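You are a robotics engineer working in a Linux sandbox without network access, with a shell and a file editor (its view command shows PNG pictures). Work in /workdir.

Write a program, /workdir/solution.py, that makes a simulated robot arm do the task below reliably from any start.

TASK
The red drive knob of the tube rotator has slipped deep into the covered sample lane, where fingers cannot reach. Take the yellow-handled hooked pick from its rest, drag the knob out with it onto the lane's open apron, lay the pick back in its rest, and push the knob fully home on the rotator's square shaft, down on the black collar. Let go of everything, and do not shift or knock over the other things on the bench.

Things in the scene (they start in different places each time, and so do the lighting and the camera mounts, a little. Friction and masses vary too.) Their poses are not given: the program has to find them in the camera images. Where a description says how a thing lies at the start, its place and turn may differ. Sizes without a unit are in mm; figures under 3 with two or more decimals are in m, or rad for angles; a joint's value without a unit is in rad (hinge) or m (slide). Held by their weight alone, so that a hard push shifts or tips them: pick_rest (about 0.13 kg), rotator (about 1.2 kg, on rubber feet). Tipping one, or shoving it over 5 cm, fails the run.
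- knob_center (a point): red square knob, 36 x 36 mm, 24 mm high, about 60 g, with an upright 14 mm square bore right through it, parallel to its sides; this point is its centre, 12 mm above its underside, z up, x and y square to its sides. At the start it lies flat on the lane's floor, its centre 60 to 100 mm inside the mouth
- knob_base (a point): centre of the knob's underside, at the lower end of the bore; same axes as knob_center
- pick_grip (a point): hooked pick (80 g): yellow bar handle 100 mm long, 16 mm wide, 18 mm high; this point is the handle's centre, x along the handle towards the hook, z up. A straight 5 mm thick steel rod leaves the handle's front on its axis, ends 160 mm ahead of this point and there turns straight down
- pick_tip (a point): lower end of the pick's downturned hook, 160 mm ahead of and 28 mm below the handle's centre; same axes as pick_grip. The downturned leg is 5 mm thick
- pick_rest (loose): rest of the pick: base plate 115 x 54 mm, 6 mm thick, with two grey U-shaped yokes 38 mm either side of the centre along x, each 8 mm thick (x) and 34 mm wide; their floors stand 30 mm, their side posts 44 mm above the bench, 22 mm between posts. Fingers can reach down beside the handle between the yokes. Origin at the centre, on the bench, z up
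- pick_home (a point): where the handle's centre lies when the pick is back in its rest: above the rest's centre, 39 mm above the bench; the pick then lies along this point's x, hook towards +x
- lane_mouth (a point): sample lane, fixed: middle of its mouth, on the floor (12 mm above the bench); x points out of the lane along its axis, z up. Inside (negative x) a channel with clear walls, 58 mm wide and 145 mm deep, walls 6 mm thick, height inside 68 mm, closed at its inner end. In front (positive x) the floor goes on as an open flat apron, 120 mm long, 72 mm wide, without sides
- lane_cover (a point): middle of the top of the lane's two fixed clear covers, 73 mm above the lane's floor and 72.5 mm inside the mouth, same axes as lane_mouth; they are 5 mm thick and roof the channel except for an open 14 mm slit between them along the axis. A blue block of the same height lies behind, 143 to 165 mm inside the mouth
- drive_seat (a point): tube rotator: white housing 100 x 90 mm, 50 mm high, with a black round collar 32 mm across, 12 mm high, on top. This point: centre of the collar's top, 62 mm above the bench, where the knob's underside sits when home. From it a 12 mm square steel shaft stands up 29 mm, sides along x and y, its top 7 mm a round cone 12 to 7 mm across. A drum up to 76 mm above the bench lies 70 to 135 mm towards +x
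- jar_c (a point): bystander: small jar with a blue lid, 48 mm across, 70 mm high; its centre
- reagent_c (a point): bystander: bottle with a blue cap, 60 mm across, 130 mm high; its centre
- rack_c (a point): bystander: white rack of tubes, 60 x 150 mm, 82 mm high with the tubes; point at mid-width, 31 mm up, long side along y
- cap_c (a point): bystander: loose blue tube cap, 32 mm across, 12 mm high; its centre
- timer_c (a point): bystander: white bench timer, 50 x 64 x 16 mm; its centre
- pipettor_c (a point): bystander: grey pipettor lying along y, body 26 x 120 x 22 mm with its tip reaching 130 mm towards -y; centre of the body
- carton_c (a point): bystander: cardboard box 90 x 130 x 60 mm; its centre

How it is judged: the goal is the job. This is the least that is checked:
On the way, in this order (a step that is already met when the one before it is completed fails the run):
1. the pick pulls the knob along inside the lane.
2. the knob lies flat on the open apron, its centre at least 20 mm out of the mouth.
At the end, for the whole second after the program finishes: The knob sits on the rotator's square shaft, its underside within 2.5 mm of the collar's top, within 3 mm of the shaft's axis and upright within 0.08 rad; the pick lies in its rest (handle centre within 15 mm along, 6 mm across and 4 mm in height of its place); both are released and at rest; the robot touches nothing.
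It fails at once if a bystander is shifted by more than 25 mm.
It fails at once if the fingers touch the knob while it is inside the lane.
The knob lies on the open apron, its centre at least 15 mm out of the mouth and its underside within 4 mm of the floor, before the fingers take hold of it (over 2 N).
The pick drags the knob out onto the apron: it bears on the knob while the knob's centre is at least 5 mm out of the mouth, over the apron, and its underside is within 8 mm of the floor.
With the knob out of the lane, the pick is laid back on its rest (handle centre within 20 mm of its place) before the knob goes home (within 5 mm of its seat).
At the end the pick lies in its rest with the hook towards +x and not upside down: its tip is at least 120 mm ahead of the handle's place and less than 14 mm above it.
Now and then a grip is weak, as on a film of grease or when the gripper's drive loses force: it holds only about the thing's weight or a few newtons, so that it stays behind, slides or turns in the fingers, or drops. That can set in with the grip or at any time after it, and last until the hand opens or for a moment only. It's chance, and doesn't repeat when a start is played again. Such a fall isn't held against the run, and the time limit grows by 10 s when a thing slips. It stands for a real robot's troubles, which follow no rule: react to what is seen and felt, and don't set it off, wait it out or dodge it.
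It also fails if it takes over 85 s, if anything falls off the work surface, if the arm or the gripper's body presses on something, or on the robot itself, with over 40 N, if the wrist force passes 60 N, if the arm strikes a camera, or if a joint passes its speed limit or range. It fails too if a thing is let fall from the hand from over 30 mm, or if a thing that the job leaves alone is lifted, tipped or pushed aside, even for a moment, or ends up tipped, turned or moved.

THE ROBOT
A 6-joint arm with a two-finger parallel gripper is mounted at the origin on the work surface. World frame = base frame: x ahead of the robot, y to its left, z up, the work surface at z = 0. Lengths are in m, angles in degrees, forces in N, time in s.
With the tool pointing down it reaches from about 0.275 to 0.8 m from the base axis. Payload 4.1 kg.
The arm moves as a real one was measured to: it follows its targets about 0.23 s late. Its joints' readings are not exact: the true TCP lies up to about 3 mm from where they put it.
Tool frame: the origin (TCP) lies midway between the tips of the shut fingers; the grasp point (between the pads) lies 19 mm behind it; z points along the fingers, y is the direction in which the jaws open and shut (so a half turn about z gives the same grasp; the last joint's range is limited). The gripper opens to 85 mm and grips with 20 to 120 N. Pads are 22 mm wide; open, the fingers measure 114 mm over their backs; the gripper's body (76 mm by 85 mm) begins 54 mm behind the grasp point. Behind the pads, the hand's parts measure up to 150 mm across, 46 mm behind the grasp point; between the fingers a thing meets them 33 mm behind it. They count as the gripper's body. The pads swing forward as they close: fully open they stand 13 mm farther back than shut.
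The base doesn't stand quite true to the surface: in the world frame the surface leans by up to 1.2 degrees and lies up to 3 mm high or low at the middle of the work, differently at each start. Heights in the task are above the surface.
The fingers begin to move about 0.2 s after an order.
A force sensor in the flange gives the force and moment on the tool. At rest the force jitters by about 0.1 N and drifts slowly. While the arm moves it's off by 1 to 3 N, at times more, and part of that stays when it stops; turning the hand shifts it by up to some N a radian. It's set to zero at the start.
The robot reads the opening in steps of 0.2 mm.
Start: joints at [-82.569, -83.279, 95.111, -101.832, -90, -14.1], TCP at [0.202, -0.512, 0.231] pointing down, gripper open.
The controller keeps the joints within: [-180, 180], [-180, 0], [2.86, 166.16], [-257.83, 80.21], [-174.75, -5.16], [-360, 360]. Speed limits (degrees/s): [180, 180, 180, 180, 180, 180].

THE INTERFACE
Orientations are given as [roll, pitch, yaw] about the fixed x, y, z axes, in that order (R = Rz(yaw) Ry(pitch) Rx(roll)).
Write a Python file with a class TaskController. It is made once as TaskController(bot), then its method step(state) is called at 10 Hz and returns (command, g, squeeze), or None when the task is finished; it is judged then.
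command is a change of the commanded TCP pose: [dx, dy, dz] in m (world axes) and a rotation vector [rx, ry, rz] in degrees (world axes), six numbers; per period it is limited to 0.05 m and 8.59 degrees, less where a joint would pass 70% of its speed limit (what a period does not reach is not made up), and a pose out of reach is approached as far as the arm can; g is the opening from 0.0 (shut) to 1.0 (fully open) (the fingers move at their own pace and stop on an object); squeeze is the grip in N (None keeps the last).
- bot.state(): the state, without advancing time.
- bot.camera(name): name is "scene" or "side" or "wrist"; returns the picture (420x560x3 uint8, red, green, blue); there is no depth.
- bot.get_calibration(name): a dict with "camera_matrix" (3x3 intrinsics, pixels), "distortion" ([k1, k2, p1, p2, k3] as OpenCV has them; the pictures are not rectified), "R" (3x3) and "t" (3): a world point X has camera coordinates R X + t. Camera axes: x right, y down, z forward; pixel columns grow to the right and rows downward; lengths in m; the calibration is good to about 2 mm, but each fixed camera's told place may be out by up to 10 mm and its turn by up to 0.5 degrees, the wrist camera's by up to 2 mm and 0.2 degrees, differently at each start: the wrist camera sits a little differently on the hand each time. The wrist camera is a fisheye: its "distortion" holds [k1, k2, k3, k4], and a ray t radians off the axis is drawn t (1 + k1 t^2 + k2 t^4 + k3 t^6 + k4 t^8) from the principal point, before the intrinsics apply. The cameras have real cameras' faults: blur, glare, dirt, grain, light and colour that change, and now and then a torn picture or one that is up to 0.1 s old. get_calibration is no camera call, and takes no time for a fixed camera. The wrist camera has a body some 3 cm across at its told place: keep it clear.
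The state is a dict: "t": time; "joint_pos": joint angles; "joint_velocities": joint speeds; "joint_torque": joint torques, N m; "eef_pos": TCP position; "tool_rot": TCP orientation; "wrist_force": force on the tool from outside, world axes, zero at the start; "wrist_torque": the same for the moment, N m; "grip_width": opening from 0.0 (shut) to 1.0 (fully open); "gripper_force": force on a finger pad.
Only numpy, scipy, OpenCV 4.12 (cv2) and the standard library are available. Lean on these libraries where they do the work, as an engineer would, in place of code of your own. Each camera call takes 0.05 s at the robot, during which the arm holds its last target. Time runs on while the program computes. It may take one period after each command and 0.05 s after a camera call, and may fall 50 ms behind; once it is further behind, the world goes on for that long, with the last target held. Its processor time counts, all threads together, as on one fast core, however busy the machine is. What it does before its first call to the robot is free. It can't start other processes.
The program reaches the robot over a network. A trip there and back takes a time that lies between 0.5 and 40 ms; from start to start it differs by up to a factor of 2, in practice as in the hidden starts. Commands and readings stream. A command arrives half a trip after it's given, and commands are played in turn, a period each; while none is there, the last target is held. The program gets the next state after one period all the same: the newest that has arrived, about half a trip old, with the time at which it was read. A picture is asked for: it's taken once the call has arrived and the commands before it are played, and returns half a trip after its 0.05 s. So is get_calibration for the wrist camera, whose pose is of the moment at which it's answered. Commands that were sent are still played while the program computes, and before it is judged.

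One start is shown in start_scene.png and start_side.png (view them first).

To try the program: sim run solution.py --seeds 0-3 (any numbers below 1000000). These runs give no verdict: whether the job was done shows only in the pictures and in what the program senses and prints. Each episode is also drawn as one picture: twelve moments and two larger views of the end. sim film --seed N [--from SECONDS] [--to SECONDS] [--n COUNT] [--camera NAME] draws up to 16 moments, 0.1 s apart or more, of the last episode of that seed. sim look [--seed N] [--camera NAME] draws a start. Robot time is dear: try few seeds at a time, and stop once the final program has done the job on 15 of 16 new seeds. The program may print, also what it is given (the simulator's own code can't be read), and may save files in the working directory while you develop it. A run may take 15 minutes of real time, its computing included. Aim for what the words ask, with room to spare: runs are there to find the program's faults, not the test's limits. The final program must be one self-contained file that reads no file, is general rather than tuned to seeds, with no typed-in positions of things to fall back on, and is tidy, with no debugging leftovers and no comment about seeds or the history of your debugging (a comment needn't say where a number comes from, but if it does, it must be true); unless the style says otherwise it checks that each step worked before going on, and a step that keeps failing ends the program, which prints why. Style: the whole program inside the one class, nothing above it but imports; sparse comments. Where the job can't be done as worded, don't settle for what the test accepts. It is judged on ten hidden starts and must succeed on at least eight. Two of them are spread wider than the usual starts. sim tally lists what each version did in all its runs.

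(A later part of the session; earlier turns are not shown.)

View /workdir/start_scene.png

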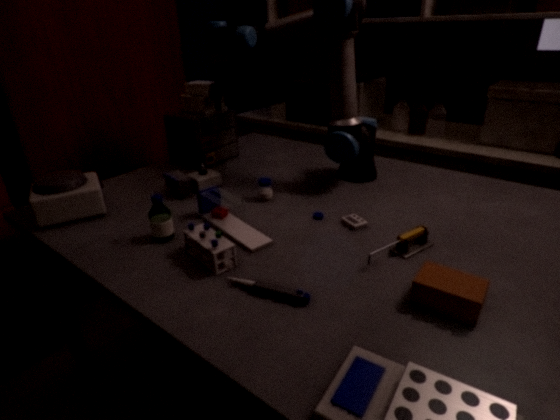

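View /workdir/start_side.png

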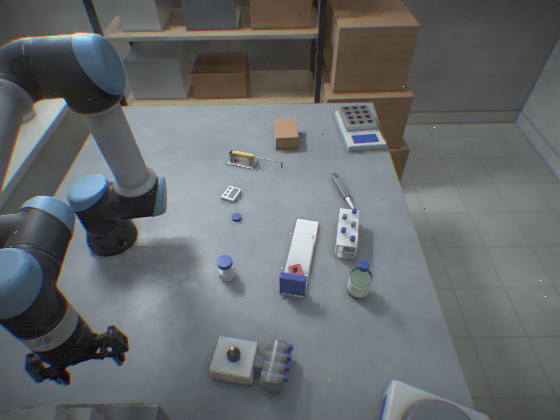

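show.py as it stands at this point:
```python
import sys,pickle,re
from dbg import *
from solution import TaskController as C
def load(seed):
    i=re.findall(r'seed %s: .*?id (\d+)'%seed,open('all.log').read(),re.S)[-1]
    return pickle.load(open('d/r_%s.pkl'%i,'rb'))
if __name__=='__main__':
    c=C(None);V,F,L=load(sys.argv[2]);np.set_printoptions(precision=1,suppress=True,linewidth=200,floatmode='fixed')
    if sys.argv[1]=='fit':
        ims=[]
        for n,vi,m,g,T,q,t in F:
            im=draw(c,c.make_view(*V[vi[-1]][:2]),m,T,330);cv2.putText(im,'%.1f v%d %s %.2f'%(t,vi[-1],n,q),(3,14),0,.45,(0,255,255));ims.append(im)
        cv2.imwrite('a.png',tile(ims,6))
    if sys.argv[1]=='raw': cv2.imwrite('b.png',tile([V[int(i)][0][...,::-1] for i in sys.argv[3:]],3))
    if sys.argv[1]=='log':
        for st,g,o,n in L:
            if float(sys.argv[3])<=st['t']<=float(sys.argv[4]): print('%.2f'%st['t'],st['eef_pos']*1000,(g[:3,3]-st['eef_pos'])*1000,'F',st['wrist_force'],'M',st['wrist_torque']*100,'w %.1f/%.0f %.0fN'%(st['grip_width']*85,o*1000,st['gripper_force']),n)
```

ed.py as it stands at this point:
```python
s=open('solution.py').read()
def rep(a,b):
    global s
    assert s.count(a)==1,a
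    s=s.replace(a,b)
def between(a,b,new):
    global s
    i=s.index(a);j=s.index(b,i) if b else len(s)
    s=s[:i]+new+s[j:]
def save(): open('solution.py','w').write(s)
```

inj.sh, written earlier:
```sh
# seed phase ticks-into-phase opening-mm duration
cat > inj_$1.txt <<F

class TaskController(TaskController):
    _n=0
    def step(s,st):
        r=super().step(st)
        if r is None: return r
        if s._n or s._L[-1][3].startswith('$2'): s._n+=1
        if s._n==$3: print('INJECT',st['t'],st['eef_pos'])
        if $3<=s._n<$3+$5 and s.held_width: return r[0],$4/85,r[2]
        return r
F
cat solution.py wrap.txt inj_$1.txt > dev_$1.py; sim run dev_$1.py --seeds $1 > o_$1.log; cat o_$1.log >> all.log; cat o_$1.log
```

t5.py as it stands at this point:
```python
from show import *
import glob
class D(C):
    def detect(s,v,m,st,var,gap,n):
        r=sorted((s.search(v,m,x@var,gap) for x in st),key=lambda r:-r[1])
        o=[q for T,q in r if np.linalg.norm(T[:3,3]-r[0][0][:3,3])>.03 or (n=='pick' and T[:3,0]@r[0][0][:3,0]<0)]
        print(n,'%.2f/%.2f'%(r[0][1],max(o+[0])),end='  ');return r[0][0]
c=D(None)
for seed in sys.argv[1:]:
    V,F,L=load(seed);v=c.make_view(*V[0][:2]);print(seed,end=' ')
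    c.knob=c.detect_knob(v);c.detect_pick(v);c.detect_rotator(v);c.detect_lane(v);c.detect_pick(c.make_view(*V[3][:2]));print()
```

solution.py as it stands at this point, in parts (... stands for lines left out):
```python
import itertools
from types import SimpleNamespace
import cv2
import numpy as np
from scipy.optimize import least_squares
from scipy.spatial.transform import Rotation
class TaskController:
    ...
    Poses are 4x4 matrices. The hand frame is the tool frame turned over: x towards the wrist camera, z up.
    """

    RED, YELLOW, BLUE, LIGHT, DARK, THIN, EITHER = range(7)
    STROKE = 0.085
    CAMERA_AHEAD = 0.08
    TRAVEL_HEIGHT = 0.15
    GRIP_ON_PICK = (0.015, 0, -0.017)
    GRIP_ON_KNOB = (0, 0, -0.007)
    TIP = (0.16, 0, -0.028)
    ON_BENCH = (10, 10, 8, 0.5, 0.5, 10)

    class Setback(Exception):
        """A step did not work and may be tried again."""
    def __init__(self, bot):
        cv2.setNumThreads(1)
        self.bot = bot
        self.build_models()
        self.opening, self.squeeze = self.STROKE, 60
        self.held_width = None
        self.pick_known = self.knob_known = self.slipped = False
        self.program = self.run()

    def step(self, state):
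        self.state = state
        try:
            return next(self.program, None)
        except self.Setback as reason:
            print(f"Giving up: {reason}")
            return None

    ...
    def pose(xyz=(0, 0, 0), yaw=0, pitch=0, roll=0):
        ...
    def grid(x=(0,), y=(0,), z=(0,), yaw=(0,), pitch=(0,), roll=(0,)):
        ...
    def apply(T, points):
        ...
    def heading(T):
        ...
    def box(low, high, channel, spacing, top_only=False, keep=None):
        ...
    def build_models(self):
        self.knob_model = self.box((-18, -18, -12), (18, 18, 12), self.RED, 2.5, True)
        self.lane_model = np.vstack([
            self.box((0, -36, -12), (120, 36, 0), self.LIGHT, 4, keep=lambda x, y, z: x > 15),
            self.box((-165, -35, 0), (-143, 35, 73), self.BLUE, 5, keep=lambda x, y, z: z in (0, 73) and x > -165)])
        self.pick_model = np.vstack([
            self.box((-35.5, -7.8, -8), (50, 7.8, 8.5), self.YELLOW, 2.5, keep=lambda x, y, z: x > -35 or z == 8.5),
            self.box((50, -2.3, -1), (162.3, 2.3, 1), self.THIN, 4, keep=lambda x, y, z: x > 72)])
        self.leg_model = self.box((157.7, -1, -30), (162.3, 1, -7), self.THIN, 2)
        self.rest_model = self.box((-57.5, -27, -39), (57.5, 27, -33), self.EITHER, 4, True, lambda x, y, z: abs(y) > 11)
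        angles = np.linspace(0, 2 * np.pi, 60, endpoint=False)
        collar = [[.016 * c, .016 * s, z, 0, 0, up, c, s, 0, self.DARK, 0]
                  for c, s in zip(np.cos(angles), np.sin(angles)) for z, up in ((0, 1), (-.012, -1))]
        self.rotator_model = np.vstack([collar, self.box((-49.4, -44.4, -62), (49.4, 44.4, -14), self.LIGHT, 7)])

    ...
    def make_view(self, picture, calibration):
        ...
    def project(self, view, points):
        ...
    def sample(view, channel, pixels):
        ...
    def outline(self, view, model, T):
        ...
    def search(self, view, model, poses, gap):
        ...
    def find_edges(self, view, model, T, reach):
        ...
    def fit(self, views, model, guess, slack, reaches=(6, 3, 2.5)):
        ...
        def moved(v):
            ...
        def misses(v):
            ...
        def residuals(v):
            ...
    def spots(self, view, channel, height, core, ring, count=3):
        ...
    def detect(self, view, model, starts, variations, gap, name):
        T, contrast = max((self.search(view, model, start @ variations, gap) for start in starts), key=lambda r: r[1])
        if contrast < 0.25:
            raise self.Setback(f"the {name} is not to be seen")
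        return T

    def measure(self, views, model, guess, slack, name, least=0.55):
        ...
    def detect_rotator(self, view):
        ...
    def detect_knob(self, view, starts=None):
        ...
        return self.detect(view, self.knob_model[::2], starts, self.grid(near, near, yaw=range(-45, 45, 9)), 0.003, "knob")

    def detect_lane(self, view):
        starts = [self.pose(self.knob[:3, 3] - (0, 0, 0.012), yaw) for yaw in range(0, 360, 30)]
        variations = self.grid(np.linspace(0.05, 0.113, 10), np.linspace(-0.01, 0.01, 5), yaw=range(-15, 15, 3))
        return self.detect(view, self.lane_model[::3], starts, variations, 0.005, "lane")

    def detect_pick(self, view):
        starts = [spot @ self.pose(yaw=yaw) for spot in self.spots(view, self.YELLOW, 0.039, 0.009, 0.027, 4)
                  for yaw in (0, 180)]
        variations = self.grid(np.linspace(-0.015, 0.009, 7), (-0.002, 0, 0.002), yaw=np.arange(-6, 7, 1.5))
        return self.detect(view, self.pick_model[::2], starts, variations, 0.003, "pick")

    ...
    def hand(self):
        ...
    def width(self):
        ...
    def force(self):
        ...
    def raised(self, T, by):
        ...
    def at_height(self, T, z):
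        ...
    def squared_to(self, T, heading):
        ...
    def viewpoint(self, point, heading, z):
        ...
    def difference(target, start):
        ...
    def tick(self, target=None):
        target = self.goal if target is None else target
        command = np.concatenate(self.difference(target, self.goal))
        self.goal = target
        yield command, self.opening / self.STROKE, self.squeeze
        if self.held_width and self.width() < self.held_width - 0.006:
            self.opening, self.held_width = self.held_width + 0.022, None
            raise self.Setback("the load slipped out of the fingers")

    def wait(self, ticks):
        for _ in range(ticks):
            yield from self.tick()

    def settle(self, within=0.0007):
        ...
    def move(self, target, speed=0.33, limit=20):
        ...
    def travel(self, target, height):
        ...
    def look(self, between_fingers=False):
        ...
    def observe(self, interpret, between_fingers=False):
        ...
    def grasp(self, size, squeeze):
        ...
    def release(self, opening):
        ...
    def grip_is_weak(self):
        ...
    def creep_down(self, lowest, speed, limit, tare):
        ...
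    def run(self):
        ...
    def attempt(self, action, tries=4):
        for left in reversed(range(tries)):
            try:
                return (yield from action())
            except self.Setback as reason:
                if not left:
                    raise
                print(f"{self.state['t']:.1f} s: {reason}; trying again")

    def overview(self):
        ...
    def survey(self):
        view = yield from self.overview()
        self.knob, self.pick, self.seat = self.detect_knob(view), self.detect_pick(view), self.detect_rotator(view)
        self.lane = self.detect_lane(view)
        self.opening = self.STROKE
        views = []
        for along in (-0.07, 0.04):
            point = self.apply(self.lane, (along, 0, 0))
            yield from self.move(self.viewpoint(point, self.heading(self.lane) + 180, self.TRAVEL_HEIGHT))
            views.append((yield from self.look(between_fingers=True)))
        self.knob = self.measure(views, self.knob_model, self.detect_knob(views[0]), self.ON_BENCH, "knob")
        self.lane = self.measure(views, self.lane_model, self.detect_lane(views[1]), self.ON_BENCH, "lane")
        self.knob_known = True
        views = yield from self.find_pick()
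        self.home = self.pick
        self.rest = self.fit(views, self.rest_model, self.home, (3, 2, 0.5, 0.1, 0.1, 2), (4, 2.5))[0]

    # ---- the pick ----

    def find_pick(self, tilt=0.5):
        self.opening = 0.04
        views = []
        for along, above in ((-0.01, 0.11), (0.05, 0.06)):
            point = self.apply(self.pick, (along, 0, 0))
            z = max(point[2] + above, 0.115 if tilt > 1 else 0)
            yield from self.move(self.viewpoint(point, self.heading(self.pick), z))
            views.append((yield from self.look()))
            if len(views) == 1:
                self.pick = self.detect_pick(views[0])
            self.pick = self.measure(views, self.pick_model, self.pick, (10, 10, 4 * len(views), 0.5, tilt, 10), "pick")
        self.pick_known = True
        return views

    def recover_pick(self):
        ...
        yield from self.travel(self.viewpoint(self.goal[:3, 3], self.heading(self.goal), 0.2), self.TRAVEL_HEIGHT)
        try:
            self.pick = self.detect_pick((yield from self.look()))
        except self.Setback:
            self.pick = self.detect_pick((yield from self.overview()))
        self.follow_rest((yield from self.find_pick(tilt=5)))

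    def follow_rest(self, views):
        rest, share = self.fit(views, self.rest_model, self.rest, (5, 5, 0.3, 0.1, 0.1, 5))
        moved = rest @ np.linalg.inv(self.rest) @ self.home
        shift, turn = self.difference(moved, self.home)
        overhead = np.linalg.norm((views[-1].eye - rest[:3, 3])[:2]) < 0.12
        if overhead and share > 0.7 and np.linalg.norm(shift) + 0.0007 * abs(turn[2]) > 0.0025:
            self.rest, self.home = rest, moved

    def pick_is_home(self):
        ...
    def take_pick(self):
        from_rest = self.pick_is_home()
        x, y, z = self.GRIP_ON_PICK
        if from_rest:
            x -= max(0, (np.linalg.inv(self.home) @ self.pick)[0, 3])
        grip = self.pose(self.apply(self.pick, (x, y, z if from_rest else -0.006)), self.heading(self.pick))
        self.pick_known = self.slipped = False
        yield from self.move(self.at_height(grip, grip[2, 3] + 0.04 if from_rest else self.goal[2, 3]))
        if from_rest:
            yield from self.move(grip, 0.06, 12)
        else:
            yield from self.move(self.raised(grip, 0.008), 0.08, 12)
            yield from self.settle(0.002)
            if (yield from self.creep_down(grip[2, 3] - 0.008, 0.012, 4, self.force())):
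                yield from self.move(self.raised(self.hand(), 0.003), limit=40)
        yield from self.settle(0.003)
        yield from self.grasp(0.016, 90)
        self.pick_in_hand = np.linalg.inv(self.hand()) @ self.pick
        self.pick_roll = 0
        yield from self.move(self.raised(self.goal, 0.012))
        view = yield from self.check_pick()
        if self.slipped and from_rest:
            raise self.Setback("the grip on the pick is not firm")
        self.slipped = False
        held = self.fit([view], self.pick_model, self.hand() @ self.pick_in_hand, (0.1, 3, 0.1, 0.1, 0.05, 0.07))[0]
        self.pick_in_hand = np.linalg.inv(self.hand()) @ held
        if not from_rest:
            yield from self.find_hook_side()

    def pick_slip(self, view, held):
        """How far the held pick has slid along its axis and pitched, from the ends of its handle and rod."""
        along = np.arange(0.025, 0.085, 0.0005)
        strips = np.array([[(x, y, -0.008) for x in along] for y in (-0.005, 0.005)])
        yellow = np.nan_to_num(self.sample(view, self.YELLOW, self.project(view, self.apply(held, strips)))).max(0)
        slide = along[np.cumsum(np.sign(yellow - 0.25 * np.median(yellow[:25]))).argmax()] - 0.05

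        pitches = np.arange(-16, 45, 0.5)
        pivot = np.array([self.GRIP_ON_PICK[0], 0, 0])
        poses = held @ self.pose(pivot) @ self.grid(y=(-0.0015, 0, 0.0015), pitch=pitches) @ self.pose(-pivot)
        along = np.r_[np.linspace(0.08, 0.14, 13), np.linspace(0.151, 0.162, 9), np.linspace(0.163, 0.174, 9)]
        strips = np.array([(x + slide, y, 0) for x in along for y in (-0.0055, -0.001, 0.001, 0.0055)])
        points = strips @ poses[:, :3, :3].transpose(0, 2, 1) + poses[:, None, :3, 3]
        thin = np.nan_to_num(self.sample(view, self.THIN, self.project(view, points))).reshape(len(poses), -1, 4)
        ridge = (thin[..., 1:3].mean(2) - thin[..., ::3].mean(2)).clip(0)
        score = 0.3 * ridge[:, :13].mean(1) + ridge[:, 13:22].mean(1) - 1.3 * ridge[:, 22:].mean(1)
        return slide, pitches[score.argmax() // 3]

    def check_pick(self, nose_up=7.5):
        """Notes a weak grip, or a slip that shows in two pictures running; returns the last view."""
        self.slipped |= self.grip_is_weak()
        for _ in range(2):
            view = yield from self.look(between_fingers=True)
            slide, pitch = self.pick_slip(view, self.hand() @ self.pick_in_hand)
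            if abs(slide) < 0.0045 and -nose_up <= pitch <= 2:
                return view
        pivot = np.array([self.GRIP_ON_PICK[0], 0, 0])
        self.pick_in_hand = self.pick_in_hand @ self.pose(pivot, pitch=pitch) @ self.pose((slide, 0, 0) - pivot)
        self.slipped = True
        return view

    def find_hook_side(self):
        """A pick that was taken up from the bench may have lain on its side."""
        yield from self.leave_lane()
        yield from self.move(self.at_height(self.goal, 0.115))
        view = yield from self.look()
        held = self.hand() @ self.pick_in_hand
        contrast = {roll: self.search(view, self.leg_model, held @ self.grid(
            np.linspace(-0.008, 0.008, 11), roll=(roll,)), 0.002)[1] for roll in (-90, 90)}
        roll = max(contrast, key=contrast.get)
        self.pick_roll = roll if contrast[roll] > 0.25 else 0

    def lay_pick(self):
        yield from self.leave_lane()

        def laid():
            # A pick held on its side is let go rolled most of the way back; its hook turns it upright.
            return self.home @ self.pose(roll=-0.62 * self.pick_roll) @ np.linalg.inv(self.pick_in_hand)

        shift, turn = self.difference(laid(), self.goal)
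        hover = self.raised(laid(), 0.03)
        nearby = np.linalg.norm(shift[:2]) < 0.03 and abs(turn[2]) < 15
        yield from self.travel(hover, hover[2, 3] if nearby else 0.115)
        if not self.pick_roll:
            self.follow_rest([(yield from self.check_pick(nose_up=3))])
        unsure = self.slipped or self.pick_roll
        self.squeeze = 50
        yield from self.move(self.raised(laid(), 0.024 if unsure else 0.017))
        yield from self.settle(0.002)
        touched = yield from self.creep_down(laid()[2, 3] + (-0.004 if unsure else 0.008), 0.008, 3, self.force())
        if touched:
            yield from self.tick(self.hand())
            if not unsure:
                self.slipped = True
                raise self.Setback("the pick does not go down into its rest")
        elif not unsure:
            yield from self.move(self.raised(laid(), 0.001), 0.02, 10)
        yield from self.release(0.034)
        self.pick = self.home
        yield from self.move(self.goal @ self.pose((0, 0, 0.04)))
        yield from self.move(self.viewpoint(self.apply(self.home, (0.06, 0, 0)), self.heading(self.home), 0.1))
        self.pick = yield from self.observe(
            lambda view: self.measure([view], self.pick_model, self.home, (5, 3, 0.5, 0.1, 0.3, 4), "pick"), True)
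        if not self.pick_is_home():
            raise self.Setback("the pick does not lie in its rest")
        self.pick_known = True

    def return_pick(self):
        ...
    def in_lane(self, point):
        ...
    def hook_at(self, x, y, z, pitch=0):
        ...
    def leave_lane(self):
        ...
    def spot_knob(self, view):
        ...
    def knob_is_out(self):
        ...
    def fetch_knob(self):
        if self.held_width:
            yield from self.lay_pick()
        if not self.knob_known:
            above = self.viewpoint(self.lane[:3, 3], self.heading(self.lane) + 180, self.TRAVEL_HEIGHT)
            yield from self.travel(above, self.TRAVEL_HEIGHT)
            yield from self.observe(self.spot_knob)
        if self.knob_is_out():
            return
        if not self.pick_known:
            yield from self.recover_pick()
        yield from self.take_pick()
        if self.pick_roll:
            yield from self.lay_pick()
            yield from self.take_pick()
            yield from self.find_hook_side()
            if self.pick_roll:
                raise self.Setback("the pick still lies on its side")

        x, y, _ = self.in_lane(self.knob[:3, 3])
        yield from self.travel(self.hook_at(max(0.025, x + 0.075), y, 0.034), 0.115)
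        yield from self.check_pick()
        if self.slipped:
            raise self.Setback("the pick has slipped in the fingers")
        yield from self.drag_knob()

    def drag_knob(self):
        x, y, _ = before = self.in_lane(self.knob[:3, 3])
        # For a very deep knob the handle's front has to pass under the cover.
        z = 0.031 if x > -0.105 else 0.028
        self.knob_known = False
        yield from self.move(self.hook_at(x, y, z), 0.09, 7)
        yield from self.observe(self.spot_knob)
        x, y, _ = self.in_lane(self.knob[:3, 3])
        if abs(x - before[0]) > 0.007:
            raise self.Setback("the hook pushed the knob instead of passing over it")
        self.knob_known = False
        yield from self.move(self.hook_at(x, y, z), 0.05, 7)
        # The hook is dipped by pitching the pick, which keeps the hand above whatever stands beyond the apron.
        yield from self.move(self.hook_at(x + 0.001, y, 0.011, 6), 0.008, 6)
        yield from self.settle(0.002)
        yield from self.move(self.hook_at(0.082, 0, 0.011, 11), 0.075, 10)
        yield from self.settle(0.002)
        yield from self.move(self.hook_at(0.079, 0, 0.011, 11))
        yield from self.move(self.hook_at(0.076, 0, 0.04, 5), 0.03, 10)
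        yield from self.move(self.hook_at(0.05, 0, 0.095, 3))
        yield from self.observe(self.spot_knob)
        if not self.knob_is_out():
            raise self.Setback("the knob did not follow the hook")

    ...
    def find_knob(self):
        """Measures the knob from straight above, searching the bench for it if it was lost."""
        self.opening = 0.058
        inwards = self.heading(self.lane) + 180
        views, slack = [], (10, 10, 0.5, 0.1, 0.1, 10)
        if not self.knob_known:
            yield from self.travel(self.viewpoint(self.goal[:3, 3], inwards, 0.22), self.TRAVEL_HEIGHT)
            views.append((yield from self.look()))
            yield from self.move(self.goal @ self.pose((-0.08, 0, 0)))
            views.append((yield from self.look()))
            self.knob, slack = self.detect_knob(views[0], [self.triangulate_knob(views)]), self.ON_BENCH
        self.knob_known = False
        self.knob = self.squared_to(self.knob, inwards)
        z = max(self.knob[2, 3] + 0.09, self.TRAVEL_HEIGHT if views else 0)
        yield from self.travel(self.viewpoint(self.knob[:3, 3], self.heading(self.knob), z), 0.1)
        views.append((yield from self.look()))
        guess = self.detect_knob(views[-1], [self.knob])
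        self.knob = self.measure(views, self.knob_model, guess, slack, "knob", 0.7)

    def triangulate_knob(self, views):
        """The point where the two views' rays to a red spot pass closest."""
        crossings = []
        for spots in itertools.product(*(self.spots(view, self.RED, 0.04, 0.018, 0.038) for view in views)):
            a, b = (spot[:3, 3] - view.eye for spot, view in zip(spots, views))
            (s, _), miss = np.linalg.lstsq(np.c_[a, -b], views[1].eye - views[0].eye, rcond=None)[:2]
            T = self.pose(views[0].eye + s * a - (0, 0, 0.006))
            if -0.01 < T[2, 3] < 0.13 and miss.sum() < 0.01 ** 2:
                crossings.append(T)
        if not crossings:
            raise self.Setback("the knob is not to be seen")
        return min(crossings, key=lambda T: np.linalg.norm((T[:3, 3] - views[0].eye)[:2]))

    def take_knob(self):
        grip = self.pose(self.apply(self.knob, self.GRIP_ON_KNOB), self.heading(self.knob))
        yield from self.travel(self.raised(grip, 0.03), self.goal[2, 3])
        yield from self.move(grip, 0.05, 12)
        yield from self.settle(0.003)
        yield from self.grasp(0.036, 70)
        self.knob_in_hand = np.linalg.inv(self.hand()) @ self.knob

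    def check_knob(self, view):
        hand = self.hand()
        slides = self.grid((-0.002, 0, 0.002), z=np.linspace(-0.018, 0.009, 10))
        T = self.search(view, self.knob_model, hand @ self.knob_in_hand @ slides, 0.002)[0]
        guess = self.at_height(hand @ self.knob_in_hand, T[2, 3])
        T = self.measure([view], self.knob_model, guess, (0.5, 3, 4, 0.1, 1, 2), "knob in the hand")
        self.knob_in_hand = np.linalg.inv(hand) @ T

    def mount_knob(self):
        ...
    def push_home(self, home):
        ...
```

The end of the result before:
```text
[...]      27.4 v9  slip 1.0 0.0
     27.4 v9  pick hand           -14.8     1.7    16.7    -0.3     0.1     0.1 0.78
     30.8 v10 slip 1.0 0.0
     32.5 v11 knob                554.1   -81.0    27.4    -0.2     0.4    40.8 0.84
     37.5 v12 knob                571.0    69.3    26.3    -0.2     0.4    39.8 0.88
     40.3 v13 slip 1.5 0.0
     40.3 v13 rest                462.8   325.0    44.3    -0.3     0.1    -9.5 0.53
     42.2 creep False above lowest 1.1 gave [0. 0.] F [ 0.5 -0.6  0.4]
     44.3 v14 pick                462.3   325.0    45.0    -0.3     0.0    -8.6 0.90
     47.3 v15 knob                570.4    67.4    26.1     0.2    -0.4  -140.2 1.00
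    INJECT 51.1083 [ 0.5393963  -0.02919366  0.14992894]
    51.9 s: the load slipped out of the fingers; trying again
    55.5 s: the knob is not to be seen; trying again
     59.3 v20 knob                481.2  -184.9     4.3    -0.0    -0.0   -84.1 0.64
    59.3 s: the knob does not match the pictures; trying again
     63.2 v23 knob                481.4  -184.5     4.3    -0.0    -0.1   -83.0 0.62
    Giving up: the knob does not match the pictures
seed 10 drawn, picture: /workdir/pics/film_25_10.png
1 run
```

```bash
cd /workdir; python3 - <<'E'
from show import *
ims=[]
for seed,I in ((8,(7,9,12)),(9,(10,11,12,14,15,16)),(10,(16,17,20))):
    V=load(seed)[0];ims+=[cv2.resize(V[i][0][:330,90:470,::-1],None,fx=1.3,fy=1.3) for i in I]
cv2.imwrite('b.png',tile(ims,4))
E
python3 show.py log 10 12 24 | awk 'NR%6==0' | sed 's/\[.*\]//'
```

View /workdir/b.png

```text
12.57  w 14.3/0 88N fetch_knob/take_pick/check_pick/look/settle
13.24  w 15.5/0 20N fetch_knob/travel/move
13.84  w 15.5/0 20N fetch_knob/travel/move
14.44  w 15.5/0 20N fetch_knob/travel/move
15.04  w 15.5/0 20N fetch_knob/travel/move
15.64  w 15.5/0 20N fetch_knob/check_pick/look/settle
16.31  w 15.5/0 20N fetch_knob/lay_pick/travel/move
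16.91  w 15.5/0 20N fetch_knob/lay_pick/travel/move
17.51  w 15.5/0 20N fetch_knob/lay_pick/travel/move
18.11  w 15.5/0 20N fetch_knob/lay_pick/travel/move
18.71  w 15.5/0 20N fetch_knob/lay_pick/travel/move
19.31  w 15.5/0 20N fetch_knob/lay_pick/move
19.98  w 14.9/0 55N fetch_knob/lay_pick/creep_down/creep_down
20.57  w 14.9/0 55N fetch_knob/lay_pick/creep_down/creep_down
21.18  w 14.9/0 55N fetch_knob/lay_pick/creep_down/creep_down
21.77  w 14.9/0 55N fetch_knob/lay_pick/creep_down/creep_down
22.38  w 14.9/0 55N fetch_knob/lay_pick/creep_down/creep_down
22.98  w 14.9/0 55N fetch_knob/lay_pick/creep_down/creep_down
23.57  w 34.0/34 0N fetch_knob/lay_pick/move
```

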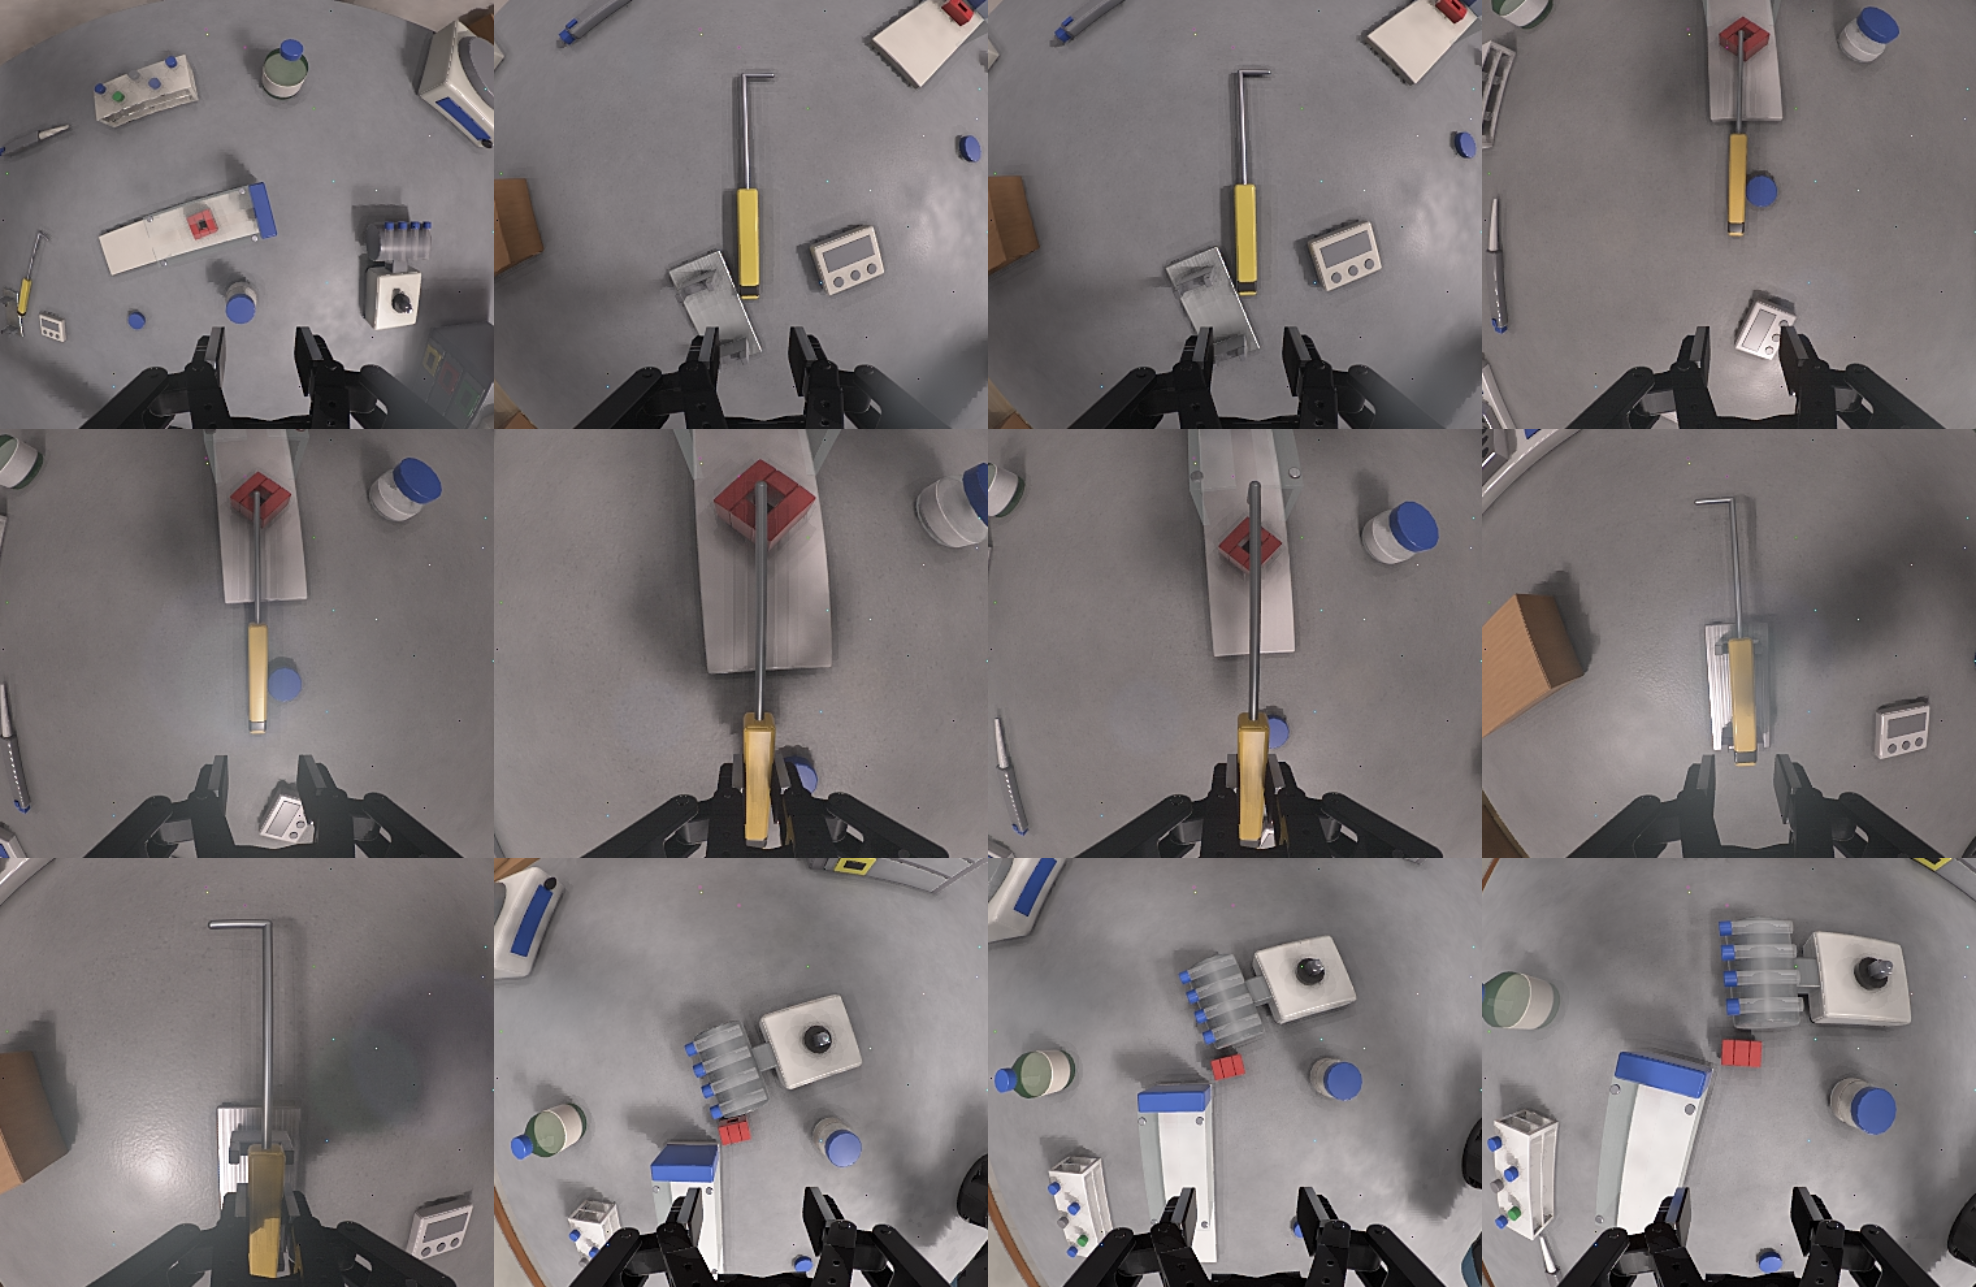

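```bash
cd /workdir; python3 - <<'E'
from ed import *
rep('''            self.box((50, -2.3''','''            self.box((-50, -7.8, -8), (-46, 7.8, 8.5), self.YELLOW, 1.5, True, lambda x, y, z: abs(y) < 6),
            self.box((50, -2.3''')
between("    def find_pick","    def follow_rest",'''    def view_pick(self, stations):
        self.opening = 0.04
        views = []
        for along, z in stations:
            yield from self.move(self.viewpoint(self.apply(self.pick, (along, 0, 0)), self.heading(self.pick), z))
            views.append((yield from self.look(between_fingers=True)))
            if len(views) == 1:
                self.pick = self.detect_pick(views[0], 0.002)
        return views

    def recover_pick(self):
        """Finds the pick wherever it has come to lie, and follows the rest if that was shifted."""
        self.opening = 0.04
        yield from self.travel(self.viewpoint(self.goal[:3, 3], self.heading(self.goal), 0.2), self.TRAVEL_HEIGHT)
        try:
            self.pick = self.detect_pick((yield from self.look()))
        except self.Setback:
            self.pick = self.detect_pick((yield from self.overview()))
        views = yield from self.view_pick(((-0.02, 0.15), (0.07, 0.13)))
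        self.pick = self.measure_fallen_pick(views)
        self.pick_known = True
        self.follow_rest(views)

    def measure_fallen_pick(self, views):
        fits = []
        ray = self.pick[:3, 3] - views[0].eye
        for z, roll in itertools.product((0.008, 0.024, 0.04, 0.06, 0.09), (0, 90)):
            model = self.pick_model * ((1, 9 / 8, 8 / 9, *[1] * 8) if roll else 1)
            start = self.pose(ray * (z - self.pick[2, 3]) / ray[2]) @ self.pick
            fits.append(self.fit(views, model, start, (10, 10, 8, 0.1, 5, 10), (5, 2.5)))
        T, share = max(fits, key=lambda r: r[1])
        if share < 0.55:
            raise self.Setback("the fallen pick does not match the pictures")
        return T

''')
rep('''        views = yield from self.find_pick()
        self.home = self.pick
''','''        views = yield from self.view_pick(((-0.01, 0.15), (0.05, 0.1)))
        self.pick = self.measure(views[:1], self.pick_model, self.pick, (10, 10, 4, 0.5, 0.5, 10), "pick")
        self.home = self.pick = self.measure(views, self.pick_model, self.pick, self.ON_BENCH, "pick")
        self.pick_known = True
''')
rep("def detect_pick(self, view):","def detect_pick(self, view, gap=0.003):")
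rep('variations, 0.003, "pick")','variations, gap, "pick")')
save()
E
sed -i 's/c.detect_pick(c.make_view(\*V\[3\]\[:2\]))/c.detect_pick(c.make_view(*V[3][:2]),.002)/' t5.py;  python3 t5.py 1 2 3 4 5 6 7 8 9 10 11 12
cat > t6.py <<'E'
from show import *
import glob,time
c=C(None)
for seed,I in ((8,(8,9)),(8,(11,12)),(9,(10,11)),(9,(3,4)),(1,(3,4)),(2,(3,4)),(4,(3,4))):
    V=load(seed)[0];vs=[c.make_view(*V[i][:2]) for i in I]
    for v in vs:v.last_row=315
    c.pick=c.detect_pick(vs[0],.002);t=time.process_time();print(seed,fmt(c.measure_fallen_pick(vs)),time.process_time()-t, fmt(c.fit(vs,c.pick_model,c.pick,c.ON_BENCH)[0]))
for f in sorted(glob.glob('d/r_*')):
    V,F,L=pickle.load(open(f,'rb'));o=[]
    for i,(p,cal,st) in enumerate(V):
        if 12<st['grip_width']*85<19:
            v=c.make_view(p,cal);c.state=st;h=c.hand()@c.pose((-.015,0,.0167))
            o.append('%.2f'%max(c.search(v,c.leg_model,h@c.grid(np.linspace(-.008,.008,11),roll=(r,)),.002)[1] for r in(-90,90)))
    w=[round(st['t'],1) for st,g,op,n in L if op==0 and 'grasp' not in n and st['gripper_force']<30]
    print(f[4:-4],' '.join(o),'| weak',w[:1],w[-1:],len(w))
E
python3 t6.py
```

```text
1 knob 0.92/0.18  pick 0.63/0.46  rotator 0.91/0.37  lane 0.86/0.18  pick 0.75/0.55  
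2 knob 0.60/0.08  pick 0.42/0.31  rotator 0.78/0.25  lane 0.79/0.16  pick 0.75/0.51  
3 knob 0.97/0.08  pick 0.66/0.42  rotator 0.86/0.33  lane 0.77/0.15  pick 0.69/0.51  
4 knob 0.90/0.11  pick 0.63/0.43  rotator 0.79/0.47  lane 0.76/0.23  pick 0.69/0.51  
5 knob 0.96/0.11  pick 0.56/0.40  rotator 0.81/0.35  lane 0.89/0.19  pick 0.74/0.51  
6 knob 0.71/0.09  pick 0.49/0.38  rotator 0.70/0.35  lane 0.68/0.17  pick 0.52/0.38  
7 knob 0.98/0.06  pick 0.56/0.42  rotator 0.82/0.40  lane 0.85/0.14  pick 0.75/0.53  
8 knob 0.94/0.07  pick 0.60/0.45  rotator 0.66/0.35  lane 0.80/0.16  pick 0.81/0.53  
9 knob 0.89/0.03  pick 0.35/0.21  rotator 0.78/0.34  lane 0.81/0.13  pick 0.68/0.46  
10 knob 0.97/0.05  pick 0.68/0.49  rotator 0.76/0.47  lane 0.85/0.24  pick 0.83/0.55  
11 knob 0.84/0.08  pick 0.62/0.49  rotator 0.78/0.37  lane 0.75/0.26  pick 0.58/0.49  
12 knob 0.96/0.06  pick 0.72/0.49  rotator 0.85/0.28  lane 0.92/0.27  pick 0.76/0.51  
8   390.8   314.6    10.4    -0.0    -4.1   -33.8 0.225340184   392.4   313.7    16.7    -0.4    -0.2   -34.0
8   380.0   321.9    14.4    -0.0    -6.4   -33.5 0.21738635499999992   383.5   321.1    46.8     0.0     0.0   -33.8
9   421.5    79.7    20.3    -0.0   -13.1   -79.3 0.2410769049999999   421.4    79.2    16.5    -0.2    -0.2   -79.8
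9   449.0   376.4    37.6    -0.0    -0.7   -19.8 0.2298029450000003   449.1   376.4    37.6    -0.5    -0.2   -19.8
1   428.8   206.2    41.0     0.0     0.0    -0.7 0.23778014199999964   428.9   206.2    41.1     0.2     0.1    -0.7
2   381.4   284.0    40.1    -0.0    -0.9   -16.9 0.23748738299999994   381.6   283.9    40.4    -0.2    -0.1   -16.9
4   456.7   324.3    37.9    -0.0    -0.9    -3.0 0.22617015300000043   456.8   324.4    39.9    -0.1    -0.0    -3.0
5744360973 0.04 0.03 0.05 0.24 0.03 0.03 0.05 0.24 0.04 0.03 0.06 0.22 0.04 0.03 0.06 0.23 | weak [] [] 0
5744361192 0.05 0.13 0.07 0.11 0.15 0.08 | weak [] [] 0
6019863662 0.04 0.07 0.05 0.10 0.02 | weak [] [] 0
6019865417 0.05 0.14 0.18 0.08 0.03 | weak [] [] 0
6020067395 0.03 0.06 0.09 0.04 0.05 0.09 0.06 0.09 0.03 | weak [] [] 0
6020078838 0.08 0.08 0.15 0.08 0.07 0.12 0.05 0.06 0.14 0.06 | weak [] [] 0
6975160960 0.09 0.12 0.16 0.04 0.06 | weak [] [] 0
6975161006 0.03 0.17 0.14 0.10 0.05 | weak [] [] 0
6975163807 0.07 0.09 0.07 0.12 0.08 0.07 0.08 0.12 0.06 0.07 0.06 | weak [] [] 0
6975257446 0.17 0.09 0.12 0.04 0.04 | weak [] [] 0
7010074428 0.08 0.04 0.04 0.06 0.05 | weak [] [] 0
7010435168 0.07 0.06 0.07 0.04 0.07 | weak [] [] 0
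7357088544  | weak [] [] 0
7357114893 0.07 0.06 0.02 0.08 0.05 | weak [] [] 0
7357116369 0.05 0.14 0.20 0.03 0.03 0.13 0.06 0.05 0.07 | weak [] [] 0
7357120083 0.06 0.03 0.04 0.15 0.15 0.12 0.02 | weak [12.7] [17.7] 49
7645904983 0.10 | weak [13.7] [14.1] 5
7681591149 0.07 0.06 0.03 0.18 0.19 0.07 0.56 0.55 0.56 0.51 0.51 0.55 0.51 0.51 | weak [18.9] [19.3] 5
7735358297 0.08 0.10 0.07 0.05 0.04 0.16 0.04 0.07 | weak [12.8] [51.8] 70
```

```bash
cd /workdir; python3 - <<'E'
from ed import *
rep("self.box((-50, -7.8, -8), (-46,","self.box((-49.3, -7.8, -8), (-45.7,")
rep("if contrast < 0.25:","if contrast < 0.2:")
rep("tries=4","tries=5")
rep("self.pick_known = self.knob_known = self.slipped = False","self.pick_known = self.knob_known = self.slipped = self.needs_firm_grip = False")
rep('''            raise self.Setback("the load slipped out of the fingers")
''','''            raise self.Setback("the load slipped out of the fingers")
        if self.held_width and self.grip_is_weak():
            self.slipped = True
            if self.needs_firm_grip:
                raise self.Setback("the grip has gone weak")
''')
rep('''            except self.Setback as reason:
                if not left:''','''            except self.Setback as reason:
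                self.needs_firm_grip = False
                if not left:''')
rep('''"""Notes a weak grip, or a slip that shows in two pictures running; returns the last view."""
        self.slipped |= self.grip_is_weak()
''','''"""Follows a slip that shows in two pictures running; returns the last view."""
''')
between("        self.pick_roll = 0\n","    def pick_slip",'''        self.pick_roll = 0
        yield from self.move(self.raised(self.goal, 0.012))
        if not from_rest:
            yield from self.leave_lane()
            yield from self.move(self.at_height(self.goal, 0.115))
        view = yield from self.look(between_fingers=True)
        held = self.fit([view], self.pick_model, self.hand() @ self.pick_in_hand, (0.1, 3, 0.1, 0.1, 0.05, 0.07))[0]
        self.pick_in_hand = np.linalg.inv(self.hand()) @ held
        for roll in (-90, 90):
            on_side = held @ self.grid(np.linspace(-0.012, 0.012, 17), roll=(roll,))
            if self.search(view, self.leg_model, on_side, 0.002)[1] > 0.36:
                self.pick_roll = roll

''')
between("    def find_hook_side","    def lay_pick","")
rep("            yield from self.find_hook_side()\n","")
rep('''
        x, y, _ = self.in_lane(self.knob[:3, 3])
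        yield from self.travel(self.hook_at(max''','''
        self.needs_firm_grip = self.state["t"] < self.LAST_REGRIP
        x, y, _ = self.in_lane(self.knob[:3, 3])
        yield from self.travel(self.hook_at(max''')
rep("    GRIP_ON_PICK =","    LAST_REGRIP = 40\n    GRIP_ON_PICK =")
rep('''0.075, 10)
''','''0.075, 10)
        self.needs_firm_grip = False
''')
rep("if -0.01 < T[2, 3] < 0.13 and miss.sum() < 0.01 ** 2:\n                crossings.append(T)","if -0.03 < T[2, 3] < 0.13 and miss.sum() < 0.01 ** 2:\n                crossings.append(self.at_height(T, max(T[2, 3], 0.01)))")
rep('''        self.knob = self.squared_to(self.knob, inwards)
''','''        x, y, z = self.in_lane(self.knob[:3, 3])
        if -0.15 < x < 0.03 and abs(y) < 0.035 and z < 0.05:
            raise self.Setback("the knob is back in the lane")
        beside_lane = -0.17 < x < 0.02 and 0.035 < abs(y) < 0.12
        self.knob = self.squared_to(self.knob, inwards + 90 * beside_lane)
''')
rep('''        self.knob_in_hand = np.linalg.inv(self.hand()) @ self.knob
''','''        self.knob_in_hand = np.linalg.inv(self.hand()) @ self.knob
        yield from self.move(self.at_height(grip, self.TRAVEL_HEIGHT), 0.15)
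        if self.grip_is_weak() and np.linalg.norm((grip - self.seat)[:2, 3]) > 0.03:
            yield from self.move(self.raised(grip, 0.015), 0.12)
            yield from self.settle(0.002)
            yield from self.creep_down(grip[2, 3], 0.008, 3, self.force())
            yield from self.release(0.058)
            self.knob_known = True
            raise self.Setback("the grip on the knob is weak")
''')
save()
E
python3 t6.py | head -7
(sh inj.sh 8 fetch_knob/travel 10 24 4;  sh inj.sh 7 fetch_knob/drag_knob 34 24 4; sh inj.sh 13 mount_knob/take_knob/grasp 10 44 4) | grep -v " rest  "
```

```text
8   390.4   314.6    19.8    -0.0    -0.5   -33.7 0.23454365   386.7   316.9    31.4    -0.5     0.2   -33.6
8   382.9   320.3    20.3     0.0    -0.9   -33.7 0.22367148800000014   383.5   321.1    46.8     0.0     0.0   -33.8
9   421.5    80.0    20.5    -0.0   -12.9   -79.3 0.23913223300000008   421.3    79.6    16.4    -0.2    -0.2   -79.7
9   448.8   376.6    38.1    -0.0    -0.7   -19.8 0.22518918099999974   448.8   376.5    38.2    -0.5    -0.2   -19.8
1   428.6   206.2    40.8     0.0     0.5    -0.7 0.24016138499999995   428.6   206.2    41.9     0.2     0.1    -0.7
2   381.2   284.1    41.0    -0.0    -0.9   -16.9 0.24163796699999995   381.3   284.0    41.1    -0.2    -0.1   -16.9
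4   456.5   324.4    39.8    -0.0    -0.3    -3.0 0.23170832900000038   456.6   324.5    40.6    -0.1     0.0    -3.0
seed 8: ran (52.63 s, 0.22 s of it while the program computed)
  peaks (forces smoothed over 0.04 s; joint_speed as a share of its limit): {'wrist_N': 12.74, 'joint_speed': 0.44}
  printed:
    id 7953566540
      6.1 v2  knob                521.3  -106.4    23.5     0.0    -0.0    20.5 1.00
      6.1 v2  lane                504.1   -44.1    14.7     0.0     0.6   104.8 0.96
      9.5 v3  pick                347.6   377.9    40.4     0.1    -0.0   -11.8 1.00
      9.5 v4  pick                347.7   377.7    40.3     0.3    -0.3   -11.9 0.98
     12.4 v5  pick hand           -15.7     0.9    16.7     0.2    -0.2     0.0 0.95
       leg 0.02
       leg 0.19
    12.8 s: the grip has gone weak; trying again
    INJECT 13.375 [0.36309246 0.37314111 0.0549765 ]
     13.6 v6  slip 0.0 -1.0
     14.2 creep True above lowest 28.7 gave [0. 0.] F [-2.8 -2.1 11.4]
     16.2 v7  pick                349.1   376.8    40.4     0.3    -0.4   -11.5 0.99
     18.9 v8  pick hand           -14.2     0.9    16.6     0.2    -0.3     0.1 0.96
       leg 0.03
       leg 0.13
     22.0 v9  slip 0.5 -1.0
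     23.5 v10 knob                521.7  -106.1    27.3     0.1     0.6   110.3 0.91
     28.6 v11 knob                484.2    28.2    25.9     0.1     0.6   110.2 0.93
     30.9 v12 slip 0.5 -0.5
     32.8 creep False above lowest 1.2 gave [-0.1 -0. ] F [-0.5 -1.1 -0.2]
     35.2 v13 pick                348.2   377.1    40.3     0.3    -0.3   -11.6 0.97
     36.9 v14 knob                484.0    27.9    25.7    -0.1    -0.6   -69.7 1.00
     42.5 v15 rotator             402.7  -426.9    62.4    -0.2     0.2     5.6 0.93
     43.6 v16 rotator             402.6  -426.6    63.3     0.3     0.5     5.3 0.88
     43.6 v16 knob in the hand     -1.0     0.8     5.2    -0.2    -0.6     0.3 1.00
     47.1 creep False above lowest 1.2 gave [-0. -0.] F [ 0.1 -0.4  1.3]
     47.9 creep False above lowest 2.8 gave [0. 0.] F [0.2 0.2 0.7]
     49.7 creep False above lowest 1.5 gave [-0.1 -0.1] F [ 0.4 -0.   2.4]
     51.2 v17 seated knob         402.7  -425.9    75.9     0.0    -0.0   -85.0 1.00
    Done after 51.2 s
seed 8 drawn, picture: /workdir/pics/film_26_8.png
1 run
seed 7: ran (94.94 s, 0.3 s of it while the program computed)
  peaks (forces smoothed over 0.04 s; joint_speed as a share of its limit): {'wrist_N': 26.86, 'joint_speed': 0.45}
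  printed:
    id 8004713861
      6.7 v2  knob                449.3    -4.1    24.0     0.1     0.0   -48.6 0.98
      6.7 v2  lane                458.8    83.8    16.4    -0.2    -0.0    85.4 0.99
     10.1 v3  pick                417.9   425.9    46.5     0.0    -0.2   -11.2 0.81
     10.1 v4  pick                417.8   425.6    47.5     0.2    -0.6   -11.2 0.88
     12.7 v5  pick hand           -15.3     0.9    16.6     0.2    -0.5     0.1 0.94
       leg 0.05
       leg 0.07
     15.9 v6  slip 0.0 -1.0
     17.6 v7  knob                450.4    -2.6    28.3    -0.1    -0.2    42.7 0.64
    INJECT 19.325 [0.4619422  0.15245332 0.05470931]
    19.6 s: the grip has gone weak; trying again
    20.1 s: the load slipped out of the fingers; trying again
     21.6 v8  knob                453.5    21.1    28.4    -0.1    -0.2    40.3 0.95
     28.5 creep False above lowest 1.9 gave [-0.  0.] F [-0.2  0.7 -0. ]
     32.7 v12 pick hand           -15.5     1.0    11.7    -0.3    -6.2     0.1 0.95
       leg 0.17
       leg 0.11
    32.9 s: the grip has gone weak; trying again
     35.5 v13 slip 1.5 1.0
     39.1 creep True above lowest 5.3 gave [0. 0.] F [-1.1 -0.6  9.2]
     40.9 v14 pick                418.3   425.8    47.6     0.3    -0.6   -10.9 0.86
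     43.4 v15 pick hand           -14.8     1.2    16.6     0.2    -0.6     0.0 0.89
       leg 0.04
       leg 0.06
     46.5 v16 slip 1.5 1.5
    46.5 s: the pick has slipped in the fingers; trying again
     49.7 v17 slip 2.5 2.5
     49.7 v18 slip 2.5 2.5
     52.8 creep True above lowest 10.2 gave [-0.1 -0.1] F [-2.5 -2.1  8.5]
     54.6 v19 pick                416.1   425.9    47.6     0.3    -0.6   -10.7 0.85
     57.1 v20 pick hand           -15.3     0.9    16.6     0.2    -0.6     0.1 0.95
       leg 0.04
       leg 0.02
     60.3 v21 slip 0.0 -1.5
     61.8 v22 knob                459.0    20.6    28.3    -0.1    -0.2    50.9 0.86
     66.6 v23 knob                464.4   156.7    28.4    -0.1    -0.2    42.0 0.86
     69.3 v24 slip 1.0 -0.5
     71.2 creep False above lowest 1.1 gave [0. 0.] F [-0.1  0.5  0.9]
    72.0 s: the hand met something on its way; trying again
     72.8 v25 slip 2.0 1.0
     75.9 creep True above lowest 9.2 gave [0. 0.] F [-0.5 -1.4  6.3]
     77.7 v26 pick                418.2   425.7    47.6     0.3    -0.6   -10.8 0.89
     80.6 v27 knob                463.5   155.7    28.3     0.1     0.2  -138.0 1.00
     86.1 v28 rotator             602.8  -314.4    58.6     0.1    -0.3    17.5 0.98
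     87.2 v29 rotator             602.9  -314.1    58.8     0.3    -0.5    17.3 0.87
     87.2 v29 knob in the hand      0.1     0.8     6.3     0.1     0.6     0.5 1.00
     90.8 creep False above lowest 1.0 gave [-0.  0.] F [0.  0.  0.4]
     91.6 creep False above lowest 2.5 gave [0. 0.] F [0.4 0.6 0.1]
     92.1 creep True above lowest 10.1 gave [-0.  0.] F [-3.3  2.6 12.7]
     93.6 v30 seated knob         603.3  -314.3    72.4    -0.0     0.0  -162.5 1.00
    Done after 93.6 s
seed 7 drawn, picture: /workdir/pics/film_27_7.png
1 run
seed 13: ran (66.1 s, 0.27 s of it while the program computed)
  peaks (forces smoothed over 0.04 s; joint_speed as a share of its limit): {'wrist_N': 17.71, 'joint_speed': 0.46}
  printed:
    id 8080662675
      6.7 v2  knob                538.5   -17.5    25.4     0.0     0.0   -30.8 0.98
      6.7 v2  lane                546.8    79.2    15.4     0.0     0.7    86.8 0.99
     10.4 v3  pick                496.0   259.0    41.7     0.0    -0.0    10.1 0.92
     10.4 v4  pick                496.0   258.8    42.3     0.1    -0.3    10.1 0.93
     13.0 v5  pick hand           -15.3    -0.7    16.7     0.1    -0.2    -0.0 0.85
       leg 0.04
       leg 0.04
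    13.5 s: the grip has gone weak; trying again
     14.4 v6  slip 0.0 -1.5
     18.0 creep True above lowest 5.2 gave [0.1 0. ] F [ 0.2 -0.   3.2]
     19.9 v7  pick                495.4   258.7    42.3     0.2    -0.4    10.0 0.95
     22.4 v8  pick hand           -15.3    -0.7    16.6     0.1    -0.3    -0.0 0.89
       leg 0.03
       leg 0.04
     26.1 v9  slip -0.5 -1.5
     28.0 v10 knob                539.0   -16.7    28.4    -0.3     0.6    59.0 0.86
     33.3 v11 knob                550.2   152.0    26.5    -0.4     0.5    44.2 0.82
     36.4 v12 slip 0.0 -1.5
     38.2 creep False above lowest 1.1 gave [0. 0.] F [ 0.2 -0.3 -0. ]
     40.4 v13 pick                496.1   258.9    42.3     0.2    -0.4     9.9 0.98
     43.7 v14 knob                549.9   152.7    26.4     0.4    -0.5  -136.1 1.00
    INJECT 46.5667 [0.54986283 0.15259032 0.03580137]
    47.4 s: the load slipped out of the fingers; trying again
     51.7 v17 knob                528.5   176.3    25.2     0.0     0.0   -66.9 1.00
     57.2 v18 rotator             620.5  -304.7    59.5     0.1     0.0     0.5 0.97
     58.4 v19 rotator             620.5  -304.5    60.1     0.1     0.0     0.3 0.84
     58.4 v19 knob in the hand      0.3    -0.5     9.0    -0.1     0.5    -0.6 1.00
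     61.9 creep False above lowest 1.1 gave [-0.1 -0.4] F [-0.  -0.5  0.4]
     62.7 creep False above lowest 2.6 gave [0. 0.] F [-0.1 -0.3  0.8]
     63.2 creep True above lowest 10.7 gave [-0.2  0.1] F [-3.2  1.9 14.9]
     64.7 v20 seated knob         620.4  -304.2    73.7     0.0     0.0   -90.4 1.00
    Done after 64.7 s
seed 13 drawn, picture: /workdir/pics/film_28_13.png
1 run
```

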